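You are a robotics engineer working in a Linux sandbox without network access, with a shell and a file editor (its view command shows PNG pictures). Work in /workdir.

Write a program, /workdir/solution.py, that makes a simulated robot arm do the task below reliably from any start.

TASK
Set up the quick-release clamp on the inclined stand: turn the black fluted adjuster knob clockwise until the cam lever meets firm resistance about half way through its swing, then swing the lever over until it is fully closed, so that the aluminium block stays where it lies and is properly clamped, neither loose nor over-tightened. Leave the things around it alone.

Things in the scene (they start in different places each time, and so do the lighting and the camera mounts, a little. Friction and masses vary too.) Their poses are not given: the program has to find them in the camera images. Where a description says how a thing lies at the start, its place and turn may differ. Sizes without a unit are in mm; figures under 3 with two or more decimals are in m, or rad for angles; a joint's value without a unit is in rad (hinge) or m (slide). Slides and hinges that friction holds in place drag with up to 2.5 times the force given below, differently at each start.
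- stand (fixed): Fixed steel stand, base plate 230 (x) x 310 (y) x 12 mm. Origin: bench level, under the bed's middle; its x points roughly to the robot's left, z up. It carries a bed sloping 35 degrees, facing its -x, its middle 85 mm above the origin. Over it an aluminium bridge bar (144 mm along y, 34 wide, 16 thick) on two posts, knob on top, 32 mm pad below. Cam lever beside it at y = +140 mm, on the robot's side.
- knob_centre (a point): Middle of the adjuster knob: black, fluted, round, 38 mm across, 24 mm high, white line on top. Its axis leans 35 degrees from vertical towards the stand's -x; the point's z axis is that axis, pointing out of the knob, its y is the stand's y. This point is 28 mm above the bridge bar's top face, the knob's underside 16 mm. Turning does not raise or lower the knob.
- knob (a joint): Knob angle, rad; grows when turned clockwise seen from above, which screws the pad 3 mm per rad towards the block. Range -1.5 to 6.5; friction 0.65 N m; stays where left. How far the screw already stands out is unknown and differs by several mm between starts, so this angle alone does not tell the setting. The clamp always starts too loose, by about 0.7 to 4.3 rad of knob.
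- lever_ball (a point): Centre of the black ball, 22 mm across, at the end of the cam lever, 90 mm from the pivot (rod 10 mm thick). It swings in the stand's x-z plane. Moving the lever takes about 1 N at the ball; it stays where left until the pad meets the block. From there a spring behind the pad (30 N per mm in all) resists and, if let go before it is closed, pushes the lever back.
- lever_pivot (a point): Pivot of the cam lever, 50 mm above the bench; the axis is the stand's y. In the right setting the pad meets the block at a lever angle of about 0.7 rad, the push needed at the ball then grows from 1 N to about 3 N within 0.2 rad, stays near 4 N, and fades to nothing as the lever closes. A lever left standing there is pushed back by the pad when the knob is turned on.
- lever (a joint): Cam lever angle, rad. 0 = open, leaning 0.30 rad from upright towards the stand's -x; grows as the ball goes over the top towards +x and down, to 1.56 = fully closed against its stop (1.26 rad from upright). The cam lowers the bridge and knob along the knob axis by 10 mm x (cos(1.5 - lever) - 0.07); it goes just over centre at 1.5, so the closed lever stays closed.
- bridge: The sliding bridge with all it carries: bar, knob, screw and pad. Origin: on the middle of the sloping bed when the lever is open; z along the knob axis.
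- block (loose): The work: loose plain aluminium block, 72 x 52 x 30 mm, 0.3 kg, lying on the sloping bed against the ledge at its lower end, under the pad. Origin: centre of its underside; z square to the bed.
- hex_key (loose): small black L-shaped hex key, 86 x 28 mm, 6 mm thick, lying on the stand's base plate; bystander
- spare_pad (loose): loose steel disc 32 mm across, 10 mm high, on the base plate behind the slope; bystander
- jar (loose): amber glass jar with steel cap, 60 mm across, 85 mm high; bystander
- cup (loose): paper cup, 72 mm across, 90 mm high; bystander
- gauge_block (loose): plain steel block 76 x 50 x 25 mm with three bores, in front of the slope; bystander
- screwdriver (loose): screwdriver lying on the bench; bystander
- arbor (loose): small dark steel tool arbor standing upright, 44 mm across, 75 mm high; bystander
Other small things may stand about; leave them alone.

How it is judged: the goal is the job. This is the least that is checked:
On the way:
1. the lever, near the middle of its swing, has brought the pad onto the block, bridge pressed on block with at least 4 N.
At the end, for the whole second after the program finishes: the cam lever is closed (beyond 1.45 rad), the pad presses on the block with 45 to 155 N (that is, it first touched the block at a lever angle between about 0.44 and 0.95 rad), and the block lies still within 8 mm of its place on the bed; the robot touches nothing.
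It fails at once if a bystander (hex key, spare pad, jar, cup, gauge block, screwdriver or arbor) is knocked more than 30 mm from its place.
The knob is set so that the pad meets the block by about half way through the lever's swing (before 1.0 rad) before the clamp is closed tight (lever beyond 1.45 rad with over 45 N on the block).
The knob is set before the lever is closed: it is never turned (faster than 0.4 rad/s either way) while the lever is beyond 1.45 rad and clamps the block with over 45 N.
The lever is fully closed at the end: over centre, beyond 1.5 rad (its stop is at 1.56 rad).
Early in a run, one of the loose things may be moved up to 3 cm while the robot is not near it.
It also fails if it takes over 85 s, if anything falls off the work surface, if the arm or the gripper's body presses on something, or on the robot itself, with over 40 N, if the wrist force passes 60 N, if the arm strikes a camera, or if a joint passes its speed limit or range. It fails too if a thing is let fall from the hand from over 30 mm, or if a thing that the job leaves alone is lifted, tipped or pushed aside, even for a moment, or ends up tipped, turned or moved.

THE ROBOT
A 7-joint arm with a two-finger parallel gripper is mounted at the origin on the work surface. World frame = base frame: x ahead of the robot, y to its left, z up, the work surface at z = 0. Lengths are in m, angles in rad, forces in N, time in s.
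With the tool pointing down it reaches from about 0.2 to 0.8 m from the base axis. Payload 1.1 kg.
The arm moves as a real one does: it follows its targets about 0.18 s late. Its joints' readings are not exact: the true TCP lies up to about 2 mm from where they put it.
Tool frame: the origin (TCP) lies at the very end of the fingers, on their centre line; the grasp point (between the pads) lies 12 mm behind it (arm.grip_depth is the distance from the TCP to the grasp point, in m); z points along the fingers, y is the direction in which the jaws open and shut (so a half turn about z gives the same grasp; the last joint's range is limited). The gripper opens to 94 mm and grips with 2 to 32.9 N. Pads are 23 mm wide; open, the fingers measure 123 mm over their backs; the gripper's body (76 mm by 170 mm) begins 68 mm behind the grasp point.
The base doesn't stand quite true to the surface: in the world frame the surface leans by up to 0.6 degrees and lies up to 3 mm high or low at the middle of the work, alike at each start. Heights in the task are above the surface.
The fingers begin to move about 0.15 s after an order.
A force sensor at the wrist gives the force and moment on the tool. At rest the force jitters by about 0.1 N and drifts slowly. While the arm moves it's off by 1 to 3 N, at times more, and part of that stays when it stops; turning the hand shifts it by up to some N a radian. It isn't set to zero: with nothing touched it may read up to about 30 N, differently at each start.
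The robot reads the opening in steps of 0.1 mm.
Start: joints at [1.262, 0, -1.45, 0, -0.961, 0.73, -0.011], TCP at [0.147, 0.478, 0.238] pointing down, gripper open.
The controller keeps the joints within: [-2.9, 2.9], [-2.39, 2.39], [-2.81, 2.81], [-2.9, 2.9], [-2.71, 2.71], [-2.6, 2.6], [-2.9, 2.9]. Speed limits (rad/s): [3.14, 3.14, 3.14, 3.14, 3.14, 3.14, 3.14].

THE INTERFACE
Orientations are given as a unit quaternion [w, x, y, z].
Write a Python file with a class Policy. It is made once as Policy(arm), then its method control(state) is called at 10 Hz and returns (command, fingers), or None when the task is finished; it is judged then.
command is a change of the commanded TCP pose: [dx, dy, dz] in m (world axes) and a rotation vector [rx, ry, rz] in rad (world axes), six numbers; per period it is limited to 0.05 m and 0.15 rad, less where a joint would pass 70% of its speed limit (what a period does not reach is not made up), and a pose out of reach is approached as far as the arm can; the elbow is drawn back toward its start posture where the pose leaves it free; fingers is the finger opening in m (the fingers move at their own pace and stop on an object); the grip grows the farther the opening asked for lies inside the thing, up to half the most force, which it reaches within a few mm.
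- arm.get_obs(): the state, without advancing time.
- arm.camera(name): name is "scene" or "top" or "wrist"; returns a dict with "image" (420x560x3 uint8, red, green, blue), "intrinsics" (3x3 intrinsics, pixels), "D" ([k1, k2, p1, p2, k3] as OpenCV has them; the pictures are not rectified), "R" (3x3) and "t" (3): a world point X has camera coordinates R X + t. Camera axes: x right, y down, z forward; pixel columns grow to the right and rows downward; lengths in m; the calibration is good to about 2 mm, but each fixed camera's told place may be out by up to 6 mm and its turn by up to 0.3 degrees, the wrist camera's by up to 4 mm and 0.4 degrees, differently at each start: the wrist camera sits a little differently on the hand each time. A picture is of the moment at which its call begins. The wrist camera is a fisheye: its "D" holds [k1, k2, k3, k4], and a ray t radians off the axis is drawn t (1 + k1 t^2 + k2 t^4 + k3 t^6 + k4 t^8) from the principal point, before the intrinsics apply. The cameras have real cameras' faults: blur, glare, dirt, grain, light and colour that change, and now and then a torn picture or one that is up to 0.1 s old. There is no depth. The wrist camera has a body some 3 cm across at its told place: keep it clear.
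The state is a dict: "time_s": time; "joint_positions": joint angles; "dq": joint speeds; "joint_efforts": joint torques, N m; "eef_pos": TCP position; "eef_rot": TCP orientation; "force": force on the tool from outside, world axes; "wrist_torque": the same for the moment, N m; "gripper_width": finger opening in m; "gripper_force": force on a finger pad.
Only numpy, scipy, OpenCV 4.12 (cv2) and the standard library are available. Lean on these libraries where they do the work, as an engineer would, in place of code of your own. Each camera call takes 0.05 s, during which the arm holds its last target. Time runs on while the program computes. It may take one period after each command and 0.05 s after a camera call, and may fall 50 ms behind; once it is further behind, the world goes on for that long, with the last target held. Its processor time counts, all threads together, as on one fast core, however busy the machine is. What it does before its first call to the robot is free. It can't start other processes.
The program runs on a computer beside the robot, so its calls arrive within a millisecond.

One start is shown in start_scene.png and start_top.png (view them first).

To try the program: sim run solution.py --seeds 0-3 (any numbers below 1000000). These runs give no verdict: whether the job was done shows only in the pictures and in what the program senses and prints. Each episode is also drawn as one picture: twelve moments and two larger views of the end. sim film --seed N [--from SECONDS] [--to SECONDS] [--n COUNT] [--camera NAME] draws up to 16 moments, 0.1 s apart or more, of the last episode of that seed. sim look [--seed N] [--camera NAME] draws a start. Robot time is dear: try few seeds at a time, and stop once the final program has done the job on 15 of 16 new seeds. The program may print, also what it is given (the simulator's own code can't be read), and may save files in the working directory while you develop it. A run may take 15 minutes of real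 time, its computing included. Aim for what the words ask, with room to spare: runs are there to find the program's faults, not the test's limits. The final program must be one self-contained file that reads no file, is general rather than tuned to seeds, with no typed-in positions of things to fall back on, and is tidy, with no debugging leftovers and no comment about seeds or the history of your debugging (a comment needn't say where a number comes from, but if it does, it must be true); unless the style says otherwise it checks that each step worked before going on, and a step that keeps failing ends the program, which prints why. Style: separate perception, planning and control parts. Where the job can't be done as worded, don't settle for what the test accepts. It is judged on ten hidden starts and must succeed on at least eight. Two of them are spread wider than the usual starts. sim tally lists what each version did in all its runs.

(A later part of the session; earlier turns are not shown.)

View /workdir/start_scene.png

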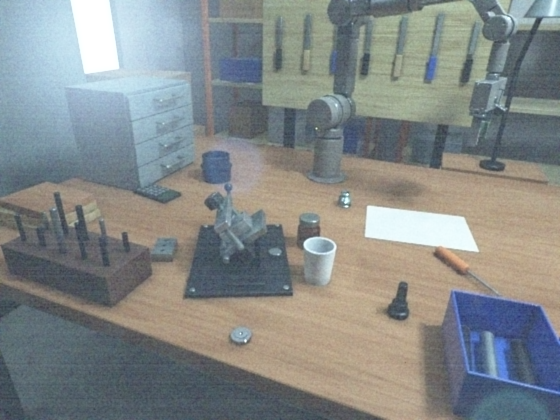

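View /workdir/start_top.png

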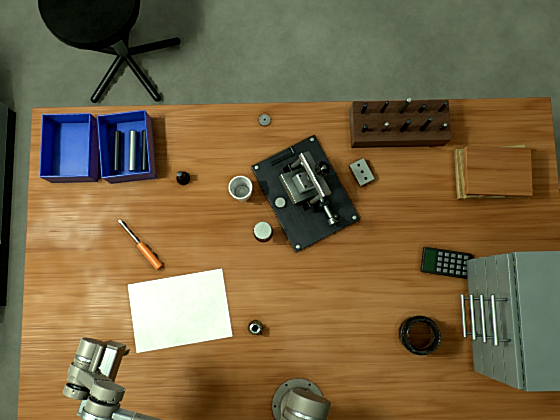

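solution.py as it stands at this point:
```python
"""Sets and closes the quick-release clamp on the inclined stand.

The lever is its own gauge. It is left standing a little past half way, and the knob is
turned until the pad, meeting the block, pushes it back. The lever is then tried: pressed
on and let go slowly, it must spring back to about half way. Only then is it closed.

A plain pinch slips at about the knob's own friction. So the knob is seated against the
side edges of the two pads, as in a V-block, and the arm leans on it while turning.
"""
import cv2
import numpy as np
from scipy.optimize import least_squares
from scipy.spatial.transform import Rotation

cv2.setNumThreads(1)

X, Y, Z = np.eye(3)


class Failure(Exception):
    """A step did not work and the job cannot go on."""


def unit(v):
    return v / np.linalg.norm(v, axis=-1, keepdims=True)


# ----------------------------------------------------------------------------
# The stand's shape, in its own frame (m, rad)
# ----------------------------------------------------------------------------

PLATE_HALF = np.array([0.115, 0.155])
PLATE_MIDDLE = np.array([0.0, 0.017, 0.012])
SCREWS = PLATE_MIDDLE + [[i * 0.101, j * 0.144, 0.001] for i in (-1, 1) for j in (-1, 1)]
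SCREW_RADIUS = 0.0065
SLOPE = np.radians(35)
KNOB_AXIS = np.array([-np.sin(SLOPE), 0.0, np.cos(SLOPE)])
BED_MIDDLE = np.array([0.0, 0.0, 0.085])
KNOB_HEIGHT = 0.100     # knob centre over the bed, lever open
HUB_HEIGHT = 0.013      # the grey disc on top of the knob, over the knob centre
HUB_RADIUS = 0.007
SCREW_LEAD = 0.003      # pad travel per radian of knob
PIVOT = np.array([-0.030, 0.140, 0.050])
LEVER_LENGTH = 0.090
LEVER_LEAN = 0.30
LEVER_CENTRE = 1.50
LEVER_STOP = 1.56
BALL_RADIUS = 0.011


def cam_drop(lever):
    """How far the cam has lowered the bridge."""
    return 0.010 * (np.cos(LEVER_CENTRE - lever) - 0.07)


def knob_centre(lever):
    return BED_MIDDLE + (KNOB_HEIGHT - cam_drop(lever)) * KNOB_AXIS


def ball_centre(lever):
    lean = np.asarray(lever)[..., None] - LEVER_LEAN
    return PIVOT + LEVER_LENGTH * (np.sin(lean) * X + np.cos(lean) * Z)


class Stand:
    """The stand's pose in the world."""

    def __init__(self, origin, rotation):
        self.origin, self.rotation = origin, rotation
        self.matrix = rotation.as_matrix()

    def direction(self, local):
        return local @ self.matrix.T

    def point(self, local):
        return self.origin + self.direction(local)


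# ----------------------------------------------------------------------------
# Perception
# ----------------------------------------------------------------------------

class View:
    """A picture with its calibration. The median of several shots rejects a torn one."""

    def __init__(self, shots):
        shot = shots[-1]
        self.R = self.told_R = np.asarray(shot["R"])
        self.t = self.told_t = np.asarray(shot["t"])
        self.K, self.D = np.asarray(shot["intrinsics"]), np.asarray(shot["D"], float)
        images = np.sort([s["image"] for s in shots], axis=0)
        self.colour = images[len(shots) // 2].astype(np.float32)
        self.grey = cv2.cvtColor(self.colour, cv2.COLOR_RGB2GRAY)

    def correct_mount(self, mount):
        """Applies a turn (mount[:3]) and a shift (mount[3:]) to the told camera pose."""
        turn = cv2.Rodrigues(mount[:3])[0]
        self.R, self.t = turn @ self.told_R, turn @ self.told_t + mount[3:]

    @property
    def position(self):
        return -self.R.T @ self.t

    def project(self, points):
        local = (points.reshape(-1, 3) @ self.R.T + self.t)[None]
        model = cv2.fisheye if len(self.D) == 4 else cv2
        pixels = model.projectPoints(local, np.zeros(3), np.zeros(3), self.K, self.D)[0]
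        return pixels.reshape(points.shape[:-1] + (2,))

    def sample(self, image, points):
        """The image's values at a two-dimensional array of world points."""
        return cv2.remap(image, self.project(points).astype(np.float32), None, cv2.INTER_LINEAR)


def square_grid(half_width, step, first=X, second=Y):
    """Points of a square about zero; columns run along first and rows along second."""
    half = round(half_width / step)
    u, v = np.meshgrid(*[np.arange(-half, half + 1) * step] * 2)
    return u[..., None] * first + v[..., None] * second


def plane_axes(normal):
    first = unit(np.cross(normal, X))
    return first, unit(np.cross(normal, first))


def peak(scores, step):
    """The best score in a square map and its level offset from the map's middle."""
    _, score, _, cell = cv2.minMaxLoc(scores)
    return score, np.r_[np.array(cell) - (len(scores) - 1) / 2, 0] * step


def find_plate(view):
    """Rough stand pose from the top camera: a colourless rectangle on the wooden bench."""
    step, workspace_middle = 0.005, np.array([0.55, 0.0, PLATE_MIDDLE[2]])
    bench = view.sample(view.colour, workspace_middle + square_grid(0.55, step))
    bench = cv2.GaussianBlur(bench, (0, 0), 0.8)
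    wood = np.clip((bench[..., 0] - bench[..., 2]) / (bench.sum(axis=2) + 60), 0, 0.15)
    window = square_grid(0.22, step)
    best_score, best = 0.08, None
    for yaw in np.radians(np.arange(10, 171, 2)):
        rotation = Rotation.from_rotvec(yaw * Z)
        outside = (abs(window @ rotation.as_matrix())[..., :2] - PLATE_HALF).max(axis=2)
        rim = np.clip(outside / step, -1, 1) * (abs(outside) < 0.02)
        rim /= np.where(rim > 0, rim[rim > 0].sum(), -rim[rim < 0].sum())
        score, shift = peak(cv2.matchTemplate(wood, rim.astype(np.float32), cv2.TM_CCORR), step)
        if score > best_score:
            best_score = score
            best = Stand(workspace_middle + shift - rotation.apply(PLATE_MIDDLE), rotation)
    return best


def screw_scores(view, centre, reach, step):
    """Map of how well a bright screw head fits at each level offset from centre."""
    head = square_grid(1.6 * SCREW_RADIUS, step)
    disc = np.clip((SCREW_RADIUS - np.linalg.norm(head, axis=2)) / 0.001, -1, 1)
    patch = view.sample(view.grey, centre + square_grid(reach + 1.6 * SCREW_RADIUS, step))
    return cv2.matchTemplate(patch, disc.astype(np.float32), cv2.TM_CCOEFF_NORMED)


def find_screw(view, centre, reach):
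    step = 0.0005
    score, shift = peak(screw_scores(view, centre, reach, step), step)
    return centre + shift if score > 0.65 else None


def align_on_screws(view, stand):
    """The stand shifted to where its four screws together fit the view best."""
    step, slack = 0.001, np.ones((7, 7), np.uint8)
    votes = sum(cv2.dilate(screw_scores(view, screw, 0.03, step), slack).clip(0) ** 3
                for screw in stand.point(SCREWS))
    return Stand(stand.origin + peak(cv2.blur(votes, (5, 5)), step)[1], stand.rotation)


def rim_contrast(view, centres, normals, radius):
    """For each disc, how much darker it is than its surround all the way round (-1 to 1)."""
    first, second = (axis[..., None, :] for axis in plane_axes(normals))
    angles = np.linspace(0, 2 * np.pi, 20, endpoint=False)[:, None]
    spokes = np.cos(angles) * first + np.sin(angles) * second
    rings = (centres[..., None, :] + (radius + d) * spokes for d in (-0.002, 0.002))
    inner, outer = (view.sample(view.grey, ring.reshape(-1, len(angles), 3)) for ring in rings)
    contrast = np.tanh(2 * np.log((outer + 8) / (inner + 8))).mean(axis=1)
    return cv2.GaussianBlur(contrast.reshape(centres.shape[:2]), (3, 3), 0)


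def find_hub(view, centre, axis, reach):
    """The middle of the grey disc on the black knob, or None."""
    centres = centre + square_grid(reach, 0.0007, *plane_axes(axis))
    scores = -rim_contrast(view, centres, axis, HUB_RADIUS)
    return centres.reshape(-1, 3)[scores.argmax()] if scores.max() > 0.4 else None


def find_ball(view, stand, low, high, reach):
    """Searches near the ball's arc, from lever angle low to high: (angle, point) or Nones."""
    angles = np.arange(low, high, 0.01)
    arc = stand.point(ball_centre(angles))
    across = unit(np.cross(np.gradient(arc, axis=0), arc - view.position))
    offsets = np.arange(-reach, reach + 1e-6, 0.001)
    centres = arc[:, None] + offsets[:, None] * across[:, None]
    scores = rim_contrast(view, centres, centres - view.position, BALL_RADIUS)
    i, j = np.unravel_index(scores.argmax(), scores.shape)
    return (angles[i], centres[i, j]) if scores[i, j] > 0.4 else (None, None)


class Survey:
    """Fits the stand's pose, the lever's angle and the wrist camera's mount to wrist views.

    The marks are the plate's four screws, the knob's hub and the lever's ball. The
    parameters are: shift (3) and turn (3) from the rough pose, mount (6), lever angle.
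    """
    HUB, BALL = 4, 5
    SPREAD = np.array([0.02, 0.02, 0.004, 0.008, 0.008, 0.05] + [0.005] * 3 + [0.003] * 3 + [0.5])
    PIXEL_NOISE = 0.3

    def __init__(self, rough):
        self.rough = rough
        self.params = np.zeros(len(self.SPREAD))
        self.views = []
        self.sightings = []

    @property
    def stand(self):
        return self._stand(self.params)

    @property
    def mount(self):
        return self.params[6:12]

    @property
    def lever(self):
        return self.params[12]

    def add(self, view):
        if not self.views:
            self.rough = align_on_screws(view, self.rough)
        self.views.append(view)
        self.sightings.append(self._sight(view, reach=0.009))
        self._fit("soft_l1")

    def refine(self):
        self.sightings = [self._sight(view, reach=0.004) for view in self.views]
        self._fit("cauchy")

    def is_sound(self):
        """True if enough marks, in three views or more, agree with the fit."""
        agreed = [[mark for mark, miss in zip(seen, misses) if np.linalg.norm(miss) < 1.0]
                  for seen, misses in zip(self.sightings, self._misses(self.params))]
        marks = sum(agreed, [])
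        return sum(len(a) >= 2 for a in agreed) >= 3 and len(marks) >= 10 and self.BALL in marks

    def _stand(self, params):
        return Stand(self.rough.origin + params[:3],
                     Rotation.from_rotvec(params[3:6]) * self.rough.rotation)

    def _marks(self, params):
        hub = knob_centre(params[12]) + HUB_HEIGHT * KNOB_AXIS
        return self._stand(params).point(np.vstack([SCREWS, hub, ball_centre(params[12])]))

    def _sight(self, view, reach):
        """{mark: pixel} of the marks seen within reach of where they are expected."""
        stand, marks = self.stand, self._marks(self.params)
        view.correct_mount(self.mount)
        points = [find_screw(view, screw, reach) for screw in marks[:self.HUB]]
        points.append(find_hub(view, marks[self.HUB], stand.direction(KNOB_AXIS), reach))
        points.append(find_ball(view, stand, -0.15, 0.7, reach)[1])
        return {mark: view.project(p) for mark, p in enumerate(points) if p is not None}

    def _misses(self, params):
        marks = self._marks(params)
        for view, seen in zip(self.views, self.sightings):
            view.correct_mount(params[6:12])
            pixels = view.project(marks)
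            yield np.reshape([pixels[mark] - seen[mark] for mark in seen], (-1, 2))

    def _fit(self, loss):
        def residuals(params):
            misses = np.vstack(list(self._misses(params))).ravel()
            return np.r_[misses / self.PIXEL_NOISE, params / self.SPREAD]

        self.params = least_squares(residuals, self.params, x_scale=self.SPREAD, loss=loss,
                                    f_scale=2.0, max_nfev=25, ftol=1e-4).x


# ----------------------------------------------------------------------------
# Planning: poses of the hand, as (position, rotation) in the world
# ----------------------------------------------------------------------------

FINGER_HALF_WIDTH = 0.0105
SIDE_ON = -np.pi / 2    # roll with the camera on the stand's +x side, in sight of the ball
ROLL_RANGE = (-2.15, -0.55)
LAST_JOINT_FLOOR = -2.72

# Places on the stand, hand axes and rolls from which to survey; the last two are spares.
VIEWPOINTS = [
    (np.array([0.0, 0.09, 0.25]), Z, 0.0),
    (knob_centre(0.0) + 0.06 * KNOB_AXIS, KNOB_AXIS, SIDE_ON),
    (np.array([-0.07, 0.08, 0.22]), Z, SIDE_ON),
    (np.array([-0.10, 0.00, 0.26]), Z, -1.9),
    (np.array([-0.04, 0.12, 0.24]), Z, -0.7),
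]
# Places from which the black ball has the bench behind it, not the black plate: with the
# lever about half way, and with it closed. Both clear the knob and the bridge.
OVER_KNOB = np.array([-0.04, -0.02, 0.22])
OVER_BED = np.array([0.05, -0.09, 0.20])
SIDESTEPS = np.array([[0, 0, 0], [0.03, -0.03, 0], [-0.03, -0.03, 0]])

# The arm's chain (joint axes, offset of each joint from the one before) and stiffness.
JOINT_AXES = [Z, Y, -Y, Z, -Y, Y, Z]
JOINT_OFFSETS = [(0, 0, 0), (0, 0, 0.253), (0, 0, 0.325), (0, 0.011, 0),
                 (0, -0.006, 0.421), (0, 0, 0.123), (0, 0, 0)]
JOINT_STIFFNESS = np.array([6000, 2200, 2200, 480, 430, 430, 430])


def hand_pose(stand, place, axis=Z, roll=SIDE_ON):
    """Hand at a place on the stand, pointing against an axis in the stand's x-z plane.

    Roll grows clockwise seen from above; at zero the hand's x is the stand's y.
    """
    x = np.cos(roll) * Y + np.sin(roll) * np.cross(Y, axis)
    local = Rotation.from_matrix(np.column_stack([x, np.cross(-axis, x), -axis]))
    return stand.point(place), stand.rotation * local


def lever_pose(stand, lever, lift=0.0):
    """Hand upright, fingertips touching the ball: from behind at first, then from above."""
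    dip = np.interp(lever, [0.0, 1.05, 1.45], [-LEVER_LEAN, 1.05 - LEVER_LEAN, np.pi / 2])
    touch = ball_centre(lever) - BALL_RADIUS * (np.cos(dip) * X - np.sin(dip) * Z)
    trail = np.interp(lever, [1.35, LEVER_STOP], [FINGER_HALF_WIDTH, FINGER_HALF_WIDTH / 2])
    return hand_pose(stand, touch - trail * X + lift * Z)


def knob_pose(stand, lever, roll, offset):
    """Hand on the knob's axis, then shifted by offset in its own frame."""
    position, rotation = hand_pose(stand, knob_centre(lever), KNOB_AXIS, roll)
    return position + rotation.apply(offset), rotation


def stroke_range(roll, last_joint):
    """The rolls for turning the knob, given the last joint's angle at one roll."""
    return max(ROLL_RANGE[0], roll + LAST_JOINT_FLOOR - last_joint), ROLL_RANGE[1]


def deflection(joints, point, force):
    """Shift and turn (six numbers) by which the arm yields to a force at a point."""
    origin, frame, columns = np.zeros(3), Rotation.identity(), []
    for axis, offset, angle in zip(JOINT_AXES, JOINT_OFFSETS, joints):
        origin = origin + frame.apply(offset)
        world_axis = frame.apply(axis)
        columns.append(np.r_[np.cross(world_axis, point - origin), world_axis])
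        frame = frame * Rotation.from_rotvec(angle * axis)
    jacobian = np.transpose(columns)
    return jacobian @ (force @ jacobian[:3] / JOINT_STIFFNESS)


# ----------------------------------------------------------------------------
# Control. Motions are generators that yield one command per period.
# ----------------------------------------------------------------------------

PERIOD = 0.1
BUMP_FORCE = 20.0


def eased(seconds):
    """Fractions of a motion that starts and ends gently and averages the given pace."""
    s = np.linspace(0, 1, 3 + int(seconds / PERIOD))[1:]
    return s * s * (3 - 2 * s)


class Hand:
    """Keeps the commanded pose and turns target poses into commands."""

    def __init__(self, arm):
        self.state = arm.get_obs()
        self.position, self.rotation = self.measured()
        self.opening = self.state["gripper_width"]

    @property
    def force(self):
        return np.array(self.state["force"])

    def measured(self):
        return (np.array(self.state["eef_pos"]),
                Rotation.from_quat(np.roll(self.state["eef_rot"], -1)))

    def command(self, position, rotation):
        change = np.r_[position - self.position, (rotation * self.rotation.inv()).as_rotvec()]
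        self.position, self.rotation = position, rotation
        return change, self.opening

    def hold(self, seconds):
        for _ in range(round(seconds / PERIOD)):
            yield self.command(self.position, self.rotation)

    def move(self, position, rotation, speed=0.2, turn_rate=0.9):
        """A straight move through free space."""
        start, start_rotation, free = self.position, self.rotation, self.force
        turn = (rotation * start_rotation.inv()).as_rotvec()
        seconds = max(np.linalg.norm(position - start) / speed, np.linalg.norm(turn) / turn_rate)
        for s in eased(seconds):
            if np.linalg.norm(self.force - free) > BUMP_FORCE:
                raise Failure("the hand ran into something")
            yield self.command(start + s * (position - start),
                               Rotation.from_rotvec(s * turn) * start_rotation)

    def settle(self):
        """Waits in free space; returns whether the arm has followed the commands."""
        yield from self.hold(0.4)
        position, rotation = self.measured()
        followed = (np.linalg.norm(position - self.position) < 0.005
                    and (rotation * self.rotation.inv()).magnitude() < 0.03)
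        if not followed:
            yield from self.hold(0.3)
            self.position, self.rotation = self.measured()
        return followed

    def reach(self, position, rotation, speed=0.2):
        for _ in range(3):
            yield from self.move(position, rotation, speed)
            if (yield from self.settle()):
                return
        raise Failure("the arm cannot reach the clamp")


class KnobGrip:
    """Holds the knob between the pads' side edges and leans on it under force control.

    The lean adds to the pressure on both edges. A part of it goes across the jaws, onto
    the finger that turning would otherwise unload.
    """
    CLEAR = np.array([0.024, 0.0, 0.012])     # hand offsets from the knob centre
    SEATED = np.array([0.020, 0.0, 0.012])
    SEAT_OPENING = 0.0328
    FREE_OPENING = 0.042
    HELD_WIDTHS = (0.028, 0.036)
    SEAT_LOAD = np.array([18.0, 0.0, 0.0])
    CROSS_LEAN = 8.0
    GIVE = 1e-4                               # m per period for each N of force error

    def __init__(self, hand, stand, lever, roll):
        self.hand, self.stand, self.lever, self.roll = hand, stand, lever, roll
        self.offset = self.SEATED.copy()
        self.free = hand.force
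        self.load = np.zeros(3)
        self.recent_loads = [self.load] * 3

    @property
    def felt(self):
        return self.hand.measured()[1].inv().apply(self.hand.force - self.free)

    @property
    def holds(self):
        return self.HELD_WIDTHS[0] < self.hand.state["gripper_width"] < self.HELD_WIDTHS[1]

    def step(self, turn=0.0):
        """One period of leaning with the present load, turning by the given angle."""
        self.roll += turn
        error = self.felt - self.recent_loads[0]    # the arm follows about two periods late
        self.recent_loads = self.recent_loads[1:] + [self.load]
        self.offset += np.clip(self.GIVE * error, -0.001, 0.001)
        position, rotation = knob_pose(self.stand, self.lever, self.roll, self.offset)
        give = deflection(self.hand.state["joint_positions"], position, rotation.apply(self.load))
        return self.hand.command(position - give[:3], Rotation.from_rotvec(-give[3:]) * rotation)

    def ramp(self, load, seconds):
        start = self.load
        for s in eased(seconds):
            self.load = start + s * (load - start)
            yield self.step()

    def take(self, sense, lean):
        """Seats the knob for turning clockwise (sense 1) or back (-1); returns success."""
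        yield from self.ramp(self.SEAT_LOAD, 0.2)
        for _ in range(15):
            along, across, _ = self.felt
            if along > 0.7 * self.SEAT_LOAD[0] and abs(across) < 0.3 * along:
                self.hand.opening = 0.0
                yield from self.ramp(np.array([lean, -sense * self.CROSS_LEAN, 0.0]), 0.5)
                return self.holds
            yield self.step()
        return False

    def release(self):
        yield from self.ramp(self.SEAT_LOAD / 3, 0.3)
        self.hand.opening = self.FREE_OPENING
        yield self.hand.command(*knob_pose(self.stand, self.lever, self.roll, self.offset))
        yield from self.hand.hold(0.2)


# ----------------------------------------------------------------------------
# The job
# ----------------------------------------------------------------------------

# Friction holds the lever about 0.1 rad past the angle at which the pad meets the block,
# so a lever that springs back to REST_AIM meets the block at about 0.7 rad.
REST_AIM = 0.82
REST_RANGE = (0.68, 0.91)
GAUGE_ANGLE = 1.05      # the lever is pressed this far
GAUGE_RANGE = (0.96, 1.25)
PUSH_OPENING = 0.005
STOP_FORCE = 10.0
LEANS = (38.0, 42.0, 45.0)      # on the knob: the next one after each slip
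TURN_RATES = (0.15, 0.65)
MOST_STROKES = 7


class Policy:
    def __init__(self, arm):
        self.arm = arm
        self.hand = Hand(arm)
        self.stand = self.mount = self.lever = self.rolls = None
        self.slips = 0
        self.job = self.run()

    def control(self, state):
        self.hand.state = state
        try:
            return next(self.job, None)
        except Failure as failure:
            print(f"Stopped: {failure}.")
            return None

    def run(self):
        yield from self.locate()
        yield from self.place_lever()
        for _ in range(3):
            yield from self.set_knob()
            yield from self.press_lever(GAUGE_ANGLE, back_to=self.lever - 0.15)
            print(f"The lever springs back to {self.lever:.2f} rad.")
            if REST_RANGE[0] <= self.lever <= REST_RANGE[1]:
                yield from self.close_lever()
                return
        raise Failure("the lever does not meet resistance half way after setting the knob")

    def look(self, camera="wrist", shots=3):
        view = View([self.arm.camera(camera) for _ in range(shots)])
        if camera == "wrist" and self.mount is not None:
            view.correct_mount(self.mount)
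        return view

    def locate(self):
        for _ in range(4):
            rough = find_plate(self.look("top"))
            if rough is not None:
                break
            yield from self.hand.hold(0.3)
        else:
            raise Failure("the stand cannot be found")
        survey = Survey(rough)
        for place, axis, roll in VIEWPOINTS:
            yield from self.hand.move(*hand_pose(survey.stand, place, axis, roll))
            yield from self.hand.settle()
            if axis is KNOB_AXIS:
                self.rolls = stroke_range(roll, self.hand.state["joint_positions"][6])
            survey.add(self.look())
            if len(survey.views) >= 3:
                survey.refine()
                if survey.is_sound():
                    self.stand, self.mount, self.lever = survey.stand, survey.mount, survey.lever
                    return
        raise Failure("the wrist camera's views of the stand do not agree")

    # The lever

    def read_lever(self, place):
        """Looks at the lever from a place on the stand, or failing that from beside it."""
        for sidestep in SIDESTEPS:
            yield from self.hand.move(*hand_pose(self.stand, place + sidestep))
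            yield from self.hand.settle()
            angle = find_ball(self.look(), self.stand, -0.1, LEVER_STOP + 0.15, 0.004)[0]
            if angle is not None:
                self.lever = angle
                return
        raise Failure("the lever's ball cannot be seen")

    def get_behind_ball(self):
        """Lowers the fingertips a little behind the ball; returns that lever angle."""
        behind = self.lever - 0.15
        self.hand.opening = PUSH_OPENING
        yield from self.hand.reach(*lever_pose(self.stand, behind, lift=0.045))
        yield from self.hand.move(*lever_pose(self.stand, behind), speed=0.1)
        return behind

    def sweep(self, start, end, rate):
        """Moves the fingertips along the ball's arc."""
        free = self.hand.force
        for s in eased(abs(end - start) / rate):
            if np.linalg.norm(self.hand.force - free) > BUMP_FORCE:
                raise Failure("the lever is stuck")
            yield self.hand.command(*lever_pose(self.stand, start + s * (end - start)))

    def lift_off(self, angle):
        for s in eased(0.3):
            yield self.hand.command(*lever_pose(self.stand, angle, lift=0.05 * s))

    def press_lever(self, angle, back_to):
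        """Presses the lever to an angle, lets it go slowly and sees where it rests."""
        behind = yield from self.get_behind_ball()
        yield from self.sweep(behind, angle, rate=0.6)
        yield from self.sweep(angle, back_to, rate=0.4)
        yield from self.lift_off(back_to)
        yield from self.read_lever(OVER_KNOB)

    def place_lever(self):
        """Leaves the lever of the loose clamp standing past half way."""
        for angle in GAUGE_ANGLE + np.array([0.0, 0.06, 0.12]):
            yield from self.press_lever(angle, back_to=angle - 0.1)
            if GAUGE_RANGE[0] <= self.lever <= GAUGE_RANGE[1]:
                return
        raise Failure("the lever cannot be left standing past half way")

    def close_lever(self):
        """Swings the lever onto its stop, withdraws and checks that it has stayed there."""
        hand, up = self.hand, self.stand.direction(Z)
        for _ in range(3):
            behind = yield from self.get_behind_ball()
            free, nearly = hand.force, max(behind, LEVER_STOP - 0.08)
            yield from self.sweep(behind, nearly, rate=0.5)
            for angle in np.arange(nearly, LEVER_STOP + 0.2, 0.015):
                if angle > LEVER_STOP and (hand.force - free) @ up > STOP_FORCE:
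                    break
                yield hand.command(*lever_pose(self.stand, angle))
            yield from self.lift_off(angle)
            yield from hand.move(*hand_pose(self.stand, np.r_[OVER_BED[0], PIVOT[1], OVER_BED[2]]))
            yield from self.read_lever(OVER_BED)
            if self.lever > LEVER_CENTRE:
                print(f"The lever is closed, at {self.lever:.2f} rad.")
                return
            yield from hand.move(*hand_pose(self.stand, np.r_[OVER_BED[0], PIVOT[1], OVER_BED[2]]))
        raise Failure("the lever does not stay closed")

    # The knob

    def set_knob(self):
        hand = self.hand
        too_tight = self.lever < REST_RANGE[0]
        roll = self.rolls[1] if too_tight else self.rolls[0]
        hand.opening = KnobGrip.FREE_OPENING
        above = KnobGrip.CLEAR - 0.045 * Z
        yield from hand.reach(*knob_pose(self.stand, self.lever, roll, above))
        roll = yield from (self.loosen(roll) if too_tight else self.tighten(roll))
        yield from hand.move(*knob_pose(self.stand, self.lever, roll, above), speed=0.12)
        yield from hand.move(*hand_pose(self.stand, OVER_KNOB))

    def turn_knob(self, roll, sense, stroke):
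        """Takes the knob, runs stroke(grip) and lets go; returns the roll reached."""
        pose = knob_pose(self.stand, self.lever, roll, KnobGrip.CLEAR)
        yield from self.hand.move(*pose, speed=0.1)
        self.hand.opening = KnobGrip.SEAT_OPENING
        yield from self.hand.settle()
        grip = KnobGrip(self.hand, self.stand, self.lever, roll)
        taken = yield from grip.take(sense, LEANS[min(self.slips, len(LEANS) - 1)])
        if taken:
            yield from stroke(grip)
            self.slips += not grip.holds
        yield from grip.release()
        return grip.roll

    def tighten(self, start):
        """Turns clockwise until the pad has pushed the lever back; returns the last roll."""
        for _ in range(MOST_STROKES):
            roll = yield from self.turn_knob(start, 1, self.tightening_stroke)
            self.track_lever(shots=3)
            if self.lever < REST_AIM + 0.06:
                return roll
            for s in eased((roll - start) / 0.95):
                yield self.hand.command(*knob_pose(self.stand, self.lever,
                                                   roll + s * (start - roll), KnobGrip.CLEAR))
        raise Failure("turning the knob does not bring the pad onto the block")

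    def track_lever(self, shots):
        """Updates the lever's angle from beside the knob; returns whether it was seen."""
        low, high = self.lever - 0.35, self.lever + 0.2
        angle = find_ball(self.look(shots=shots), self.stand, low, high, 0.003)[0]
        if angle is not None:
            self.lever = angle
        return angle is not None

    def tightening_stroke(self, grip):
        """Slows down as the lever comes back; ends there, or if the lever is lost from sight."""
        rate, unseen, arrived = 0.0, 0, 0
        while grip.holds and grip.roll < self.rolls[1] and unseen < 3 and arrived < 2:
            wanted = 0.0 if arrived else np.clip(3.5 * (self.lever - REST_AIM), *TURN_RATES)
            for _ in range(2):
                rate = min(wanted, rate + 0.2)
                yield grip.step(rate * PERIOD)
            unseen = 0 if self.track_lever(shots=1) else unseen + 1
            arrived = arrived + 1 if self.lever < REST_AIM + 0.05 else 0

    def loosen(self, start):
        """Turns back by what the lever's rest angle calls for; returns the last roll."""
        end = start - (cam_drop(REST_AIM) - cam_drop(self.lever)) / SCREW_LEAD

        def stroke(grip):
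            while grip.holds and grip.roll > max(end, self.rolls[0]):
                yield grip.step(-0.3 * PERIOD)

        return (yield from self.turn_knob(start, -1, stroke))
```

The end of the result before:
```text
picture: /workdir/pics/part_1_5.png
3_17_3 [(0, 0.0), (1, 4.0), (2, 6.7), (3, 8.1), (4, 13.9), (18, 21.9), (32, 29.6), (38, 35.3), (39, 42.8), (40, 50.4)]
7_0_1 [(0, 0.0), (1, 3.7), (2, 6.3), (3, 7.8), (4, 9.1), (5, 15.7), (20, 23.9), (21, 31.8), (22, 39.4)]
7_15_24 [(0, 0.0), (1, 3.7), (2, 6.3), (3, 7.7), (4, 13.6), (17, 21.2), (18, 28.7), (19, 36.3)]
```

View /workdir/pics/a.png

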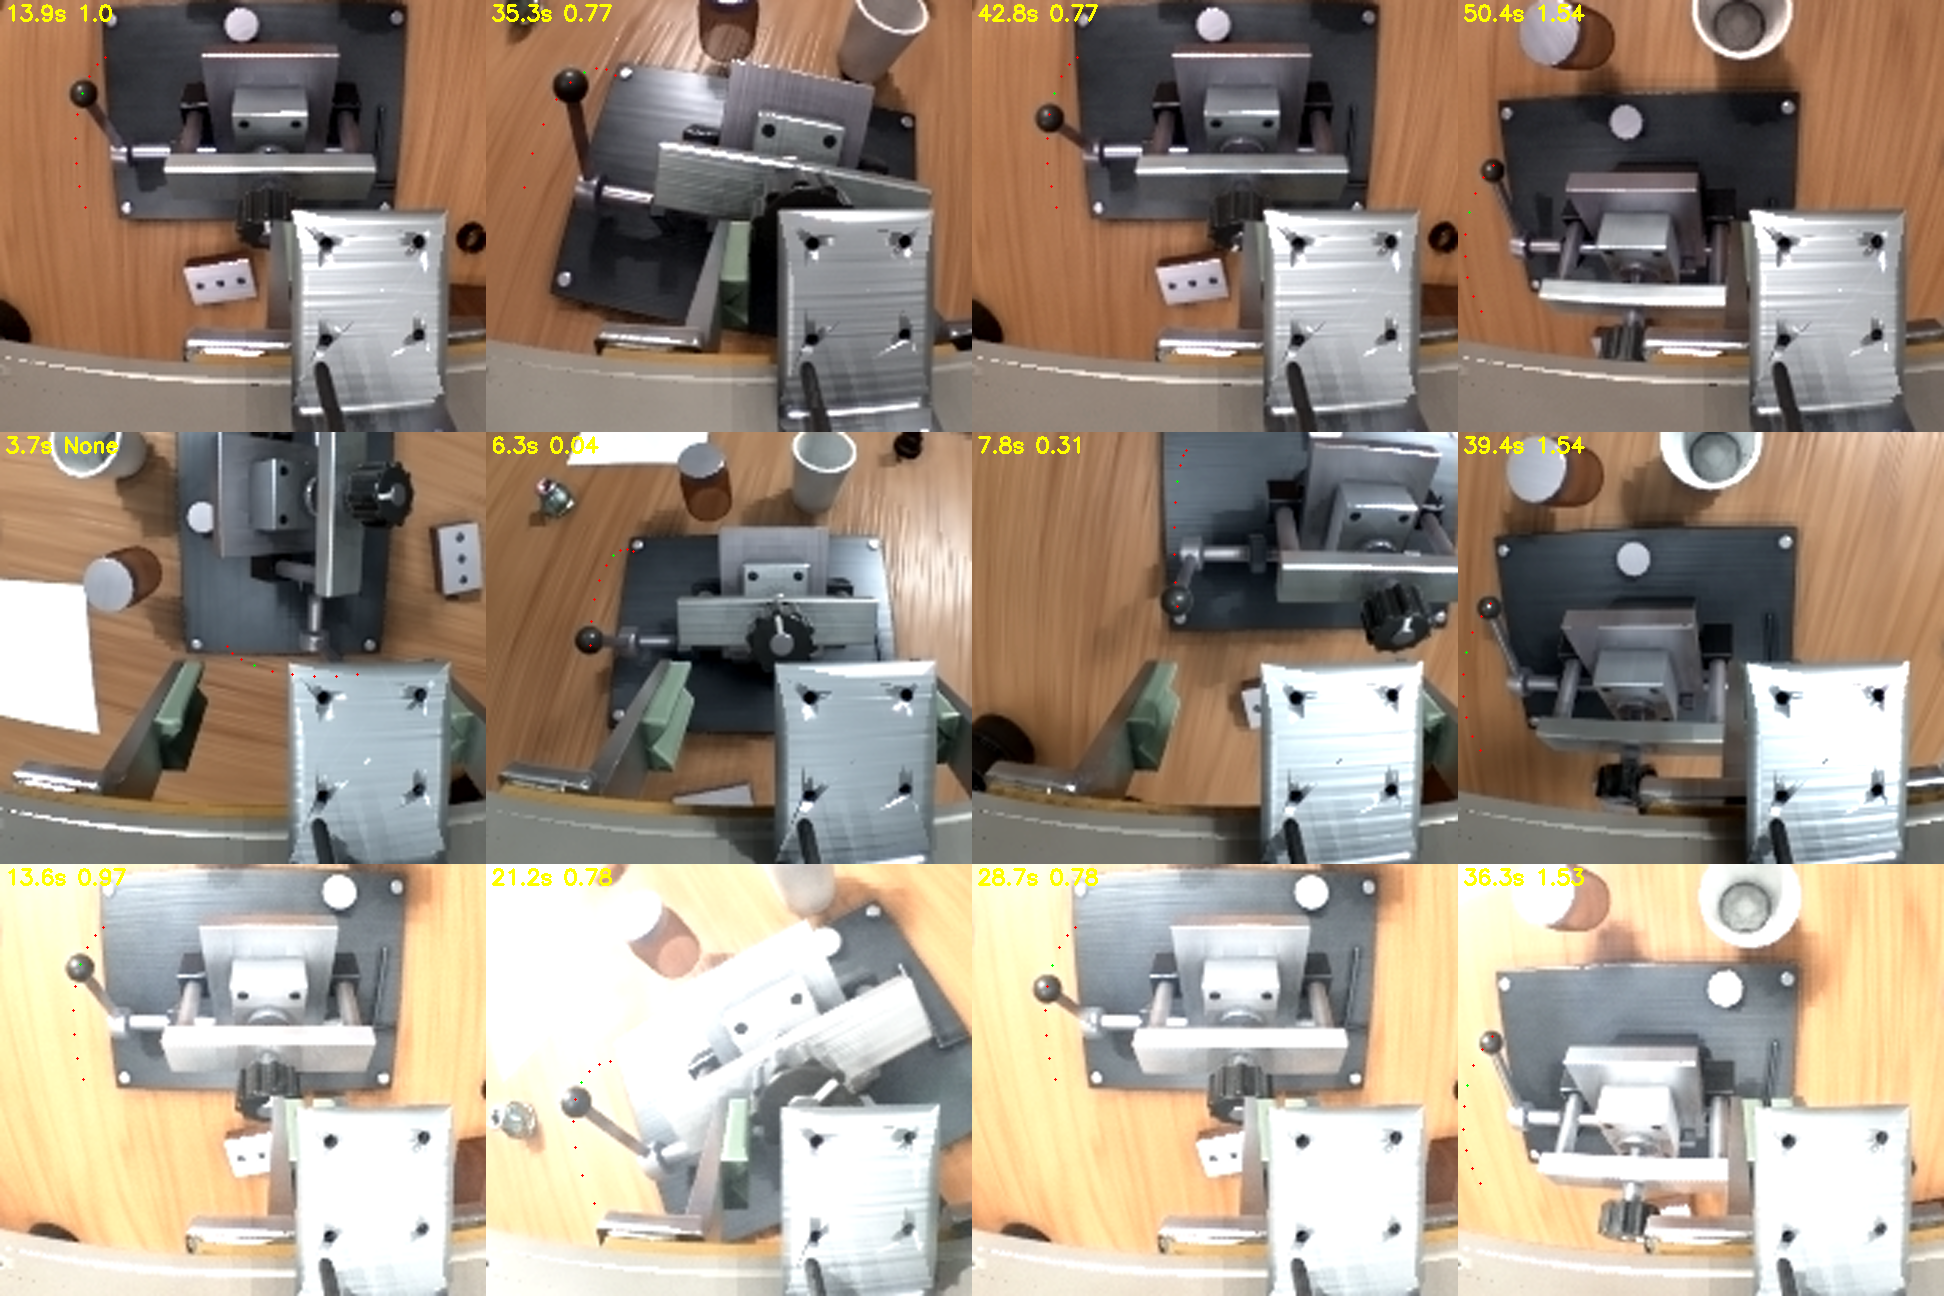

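```bash
cd /workdir; python3 - <<'E'
s=open('solution.py').read()
def rep(a,b):
    global s
    assert s.count(a)==1,a
    s=s.replace(a,b)
rep("best_score, best = 0.08, None","best_score, best = 0.05, None")
rep("""    (np.array([-0.07, 0.08, 0.22]), Z, SIDE_ON),
    (np.array([-0.10, 0.00, 0.26]), Z, -1.9),
""","""    (np.array([-0.08, 0.00, 0.23]), Z, SIDE_ON),
    (np.array([-0.12, -0.02, 0.26]), Z, -1.3),
""")
rep("OVER_BED = np.array([0.05, -0.09, 0.20])\n","OVER_BED = np.array([0.05, -0.09, 0.20])\nOVER_CLOSED_BALL = np.array([0.05, 0.14, 0.20])\n")
s=s.replace("np.r_[OVER_BED[0], PIVOT[1], OVER_BED[2]]","OVER_CLOSED_BALL")
rep("CLEAR = np.array([0.024, 0.0, 0.012]) ","CLEAR = np.array([0.027, 0.0, 0.012]) ")
rep("    HELD_WIDTHS = (0.028, 0.036)\n","    HELD_WIDTHS = (0.030, 0.035)              # a slip changes the width of the jaws\n")
rep("[self.load] * 3","[self.load] * 4")
rep("    # the arm follows about two periods late","    # the force follows some periods late")
rep("""0.0]), 0.5)
                return self.holds""","""0.0]), 0.5)
                yield self.step()
                return self.holds""")
rep("GAUGE_ANGLE = 1.05 ","GAUGE_ANGLE = 1.08 ")
rep("GAUGE_RANGE = (0.96, 1.25)","GAUGE_RANGE = (0.95, 1.25)")
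rep("LEANS = (38.0, 42.0, 45.0)","LEANS = (38.0, 41.0, 44.0)")
rep("        survey = Survey(rough)\n","        survey = Survey(rough)\n        self.hand.opening = PUSH_OPENING\n")
open('solution.py','w').write(s)
E
cat > dev/fault.py <<'E'

LEANS=(22.,38.,41.)
_Q=Policy
class Policy(_Q):
    first=True
    def tighten(s,start):
        global REST_AIM
        if s.first: REST_AIM=.62
        s.first=False
        r=yield from super().tighten(start)
        REST_AIM=.82
        return r
E
cat solution.py dev/wrap.py dev/fault.py > dev/run2.py; sim run dev/run2.py --seeds 7,8
```

```text
seed 7: ran (61.51 s, 0.36 s of it while the program computed)
  peaks (forces smoothed over 0.04 s; joint_speed as a share of its limit): {'wrist_N': 45.66, 'joint_speed': 0.47}
  printed:
    t 8.0 4_14_2 stand [0.71  0.08  0.002] yaw 95 [-0.     0.012] lever 0.10 [-2.15 -0.55] 3 views
      t 21.6 stroke -2.15->-1.06 Fmin [ 18. -11.  -6.] Fmax [30. -3.  0.] w 32.2->29.6 q7 -2.46 levers 1.03 1.03 1.03 1.03 1.03 1.03 1.03 1.03 1.02
      t 29.0 stroke -2.15->-0.91 Fmin [ 29. -10.  -7.] Fmax [45. -1.  2.] w 32.2->32.2 q7 -2.46 levers 1.03 1.03 1.04 1.04 1.03 1.03 1.03 0.95 0.83 0.75 0.69 0.65 0.63
    The lever springs back to 0.63 rad.
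      t 44.2 stroke -0.55->-1.00 Fmin [29.  3. -6.] Fmax [44.  8.  1.] w 32.2->32.2 q7 -0.89 levers 0.63
    The lever springs back to 0.84 rad.
    t 52.5083 closing
    The lever is closed, at 1.54 rad.
      |F| 0 0 1 0 0 1 1 0 0 1 1 2 4 3 4 4 5 3 3 2 1 2 1 1 1 1 1 1 1 1 6 9 13 15 14 1 1 1 1 1 1 0 1 0 1 0 1 0 1 0 Fy 4.7
seed 8: ran (60.3 s, 0.3 s of it while the program computed)
  peaks (forces smoothed over 0.04 s; joint_speed as a share of its limit): {'wrist_N': 44.39, 'joint_speed': 0.44}
  printed:
    t 7.6 0_1_12 stand [0.609 0.123 0.002] yaw 118 [0.003 0.011] lever 0.13 [-2.15 -0.55] 3 views
      t 20.1 stroke -2.15->-1.71 Fmin [20. -4. -7.] Fmax [31.  1.  0.] w 32.1->29.6 q7 -2.72 levers 1.05 1.06 1.05 1.05
      t 27.0 stroke -2.15->-0.69 Fmin [ 29. -10.  -5.] Fmax [44. -0.  0.] w 32.1->32.1 q7 -2.72 levers 1.05 1.06 1.05 1.06 1.05 1.05 1.05 1.04 1.02 0.88 0.79 0.73 0.67 0.64 0.63
    The lever springs back to 0.63 rad.
      t 42.7 stroke -0.55->-1.00 Fmin [28.  5. -3.] Fmax [38.  8.  3.] w 32.2->32.2 q7 -1.16 levers 0.63
    The lever springs back to 0.83 rad.
    t 51.1 closing
    The lever is closed, at 1.56 rad.
      |F| 1 0 1 1 1 1 0 0 0 1 1 2 4 4 4 5 4 2 4 3 2 2 1 1 1 1 1 1 1 1 1 1 2 9 12 16 16 1 1 0 1 2 0 1 0 0 1 1 1 1 Fy 3.9
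seed 7 drawn, picture: /workdir/pics/film_28_7.png
seed 8 drawn, picture: /workdir/pics/film_28_8.png
2 run
```

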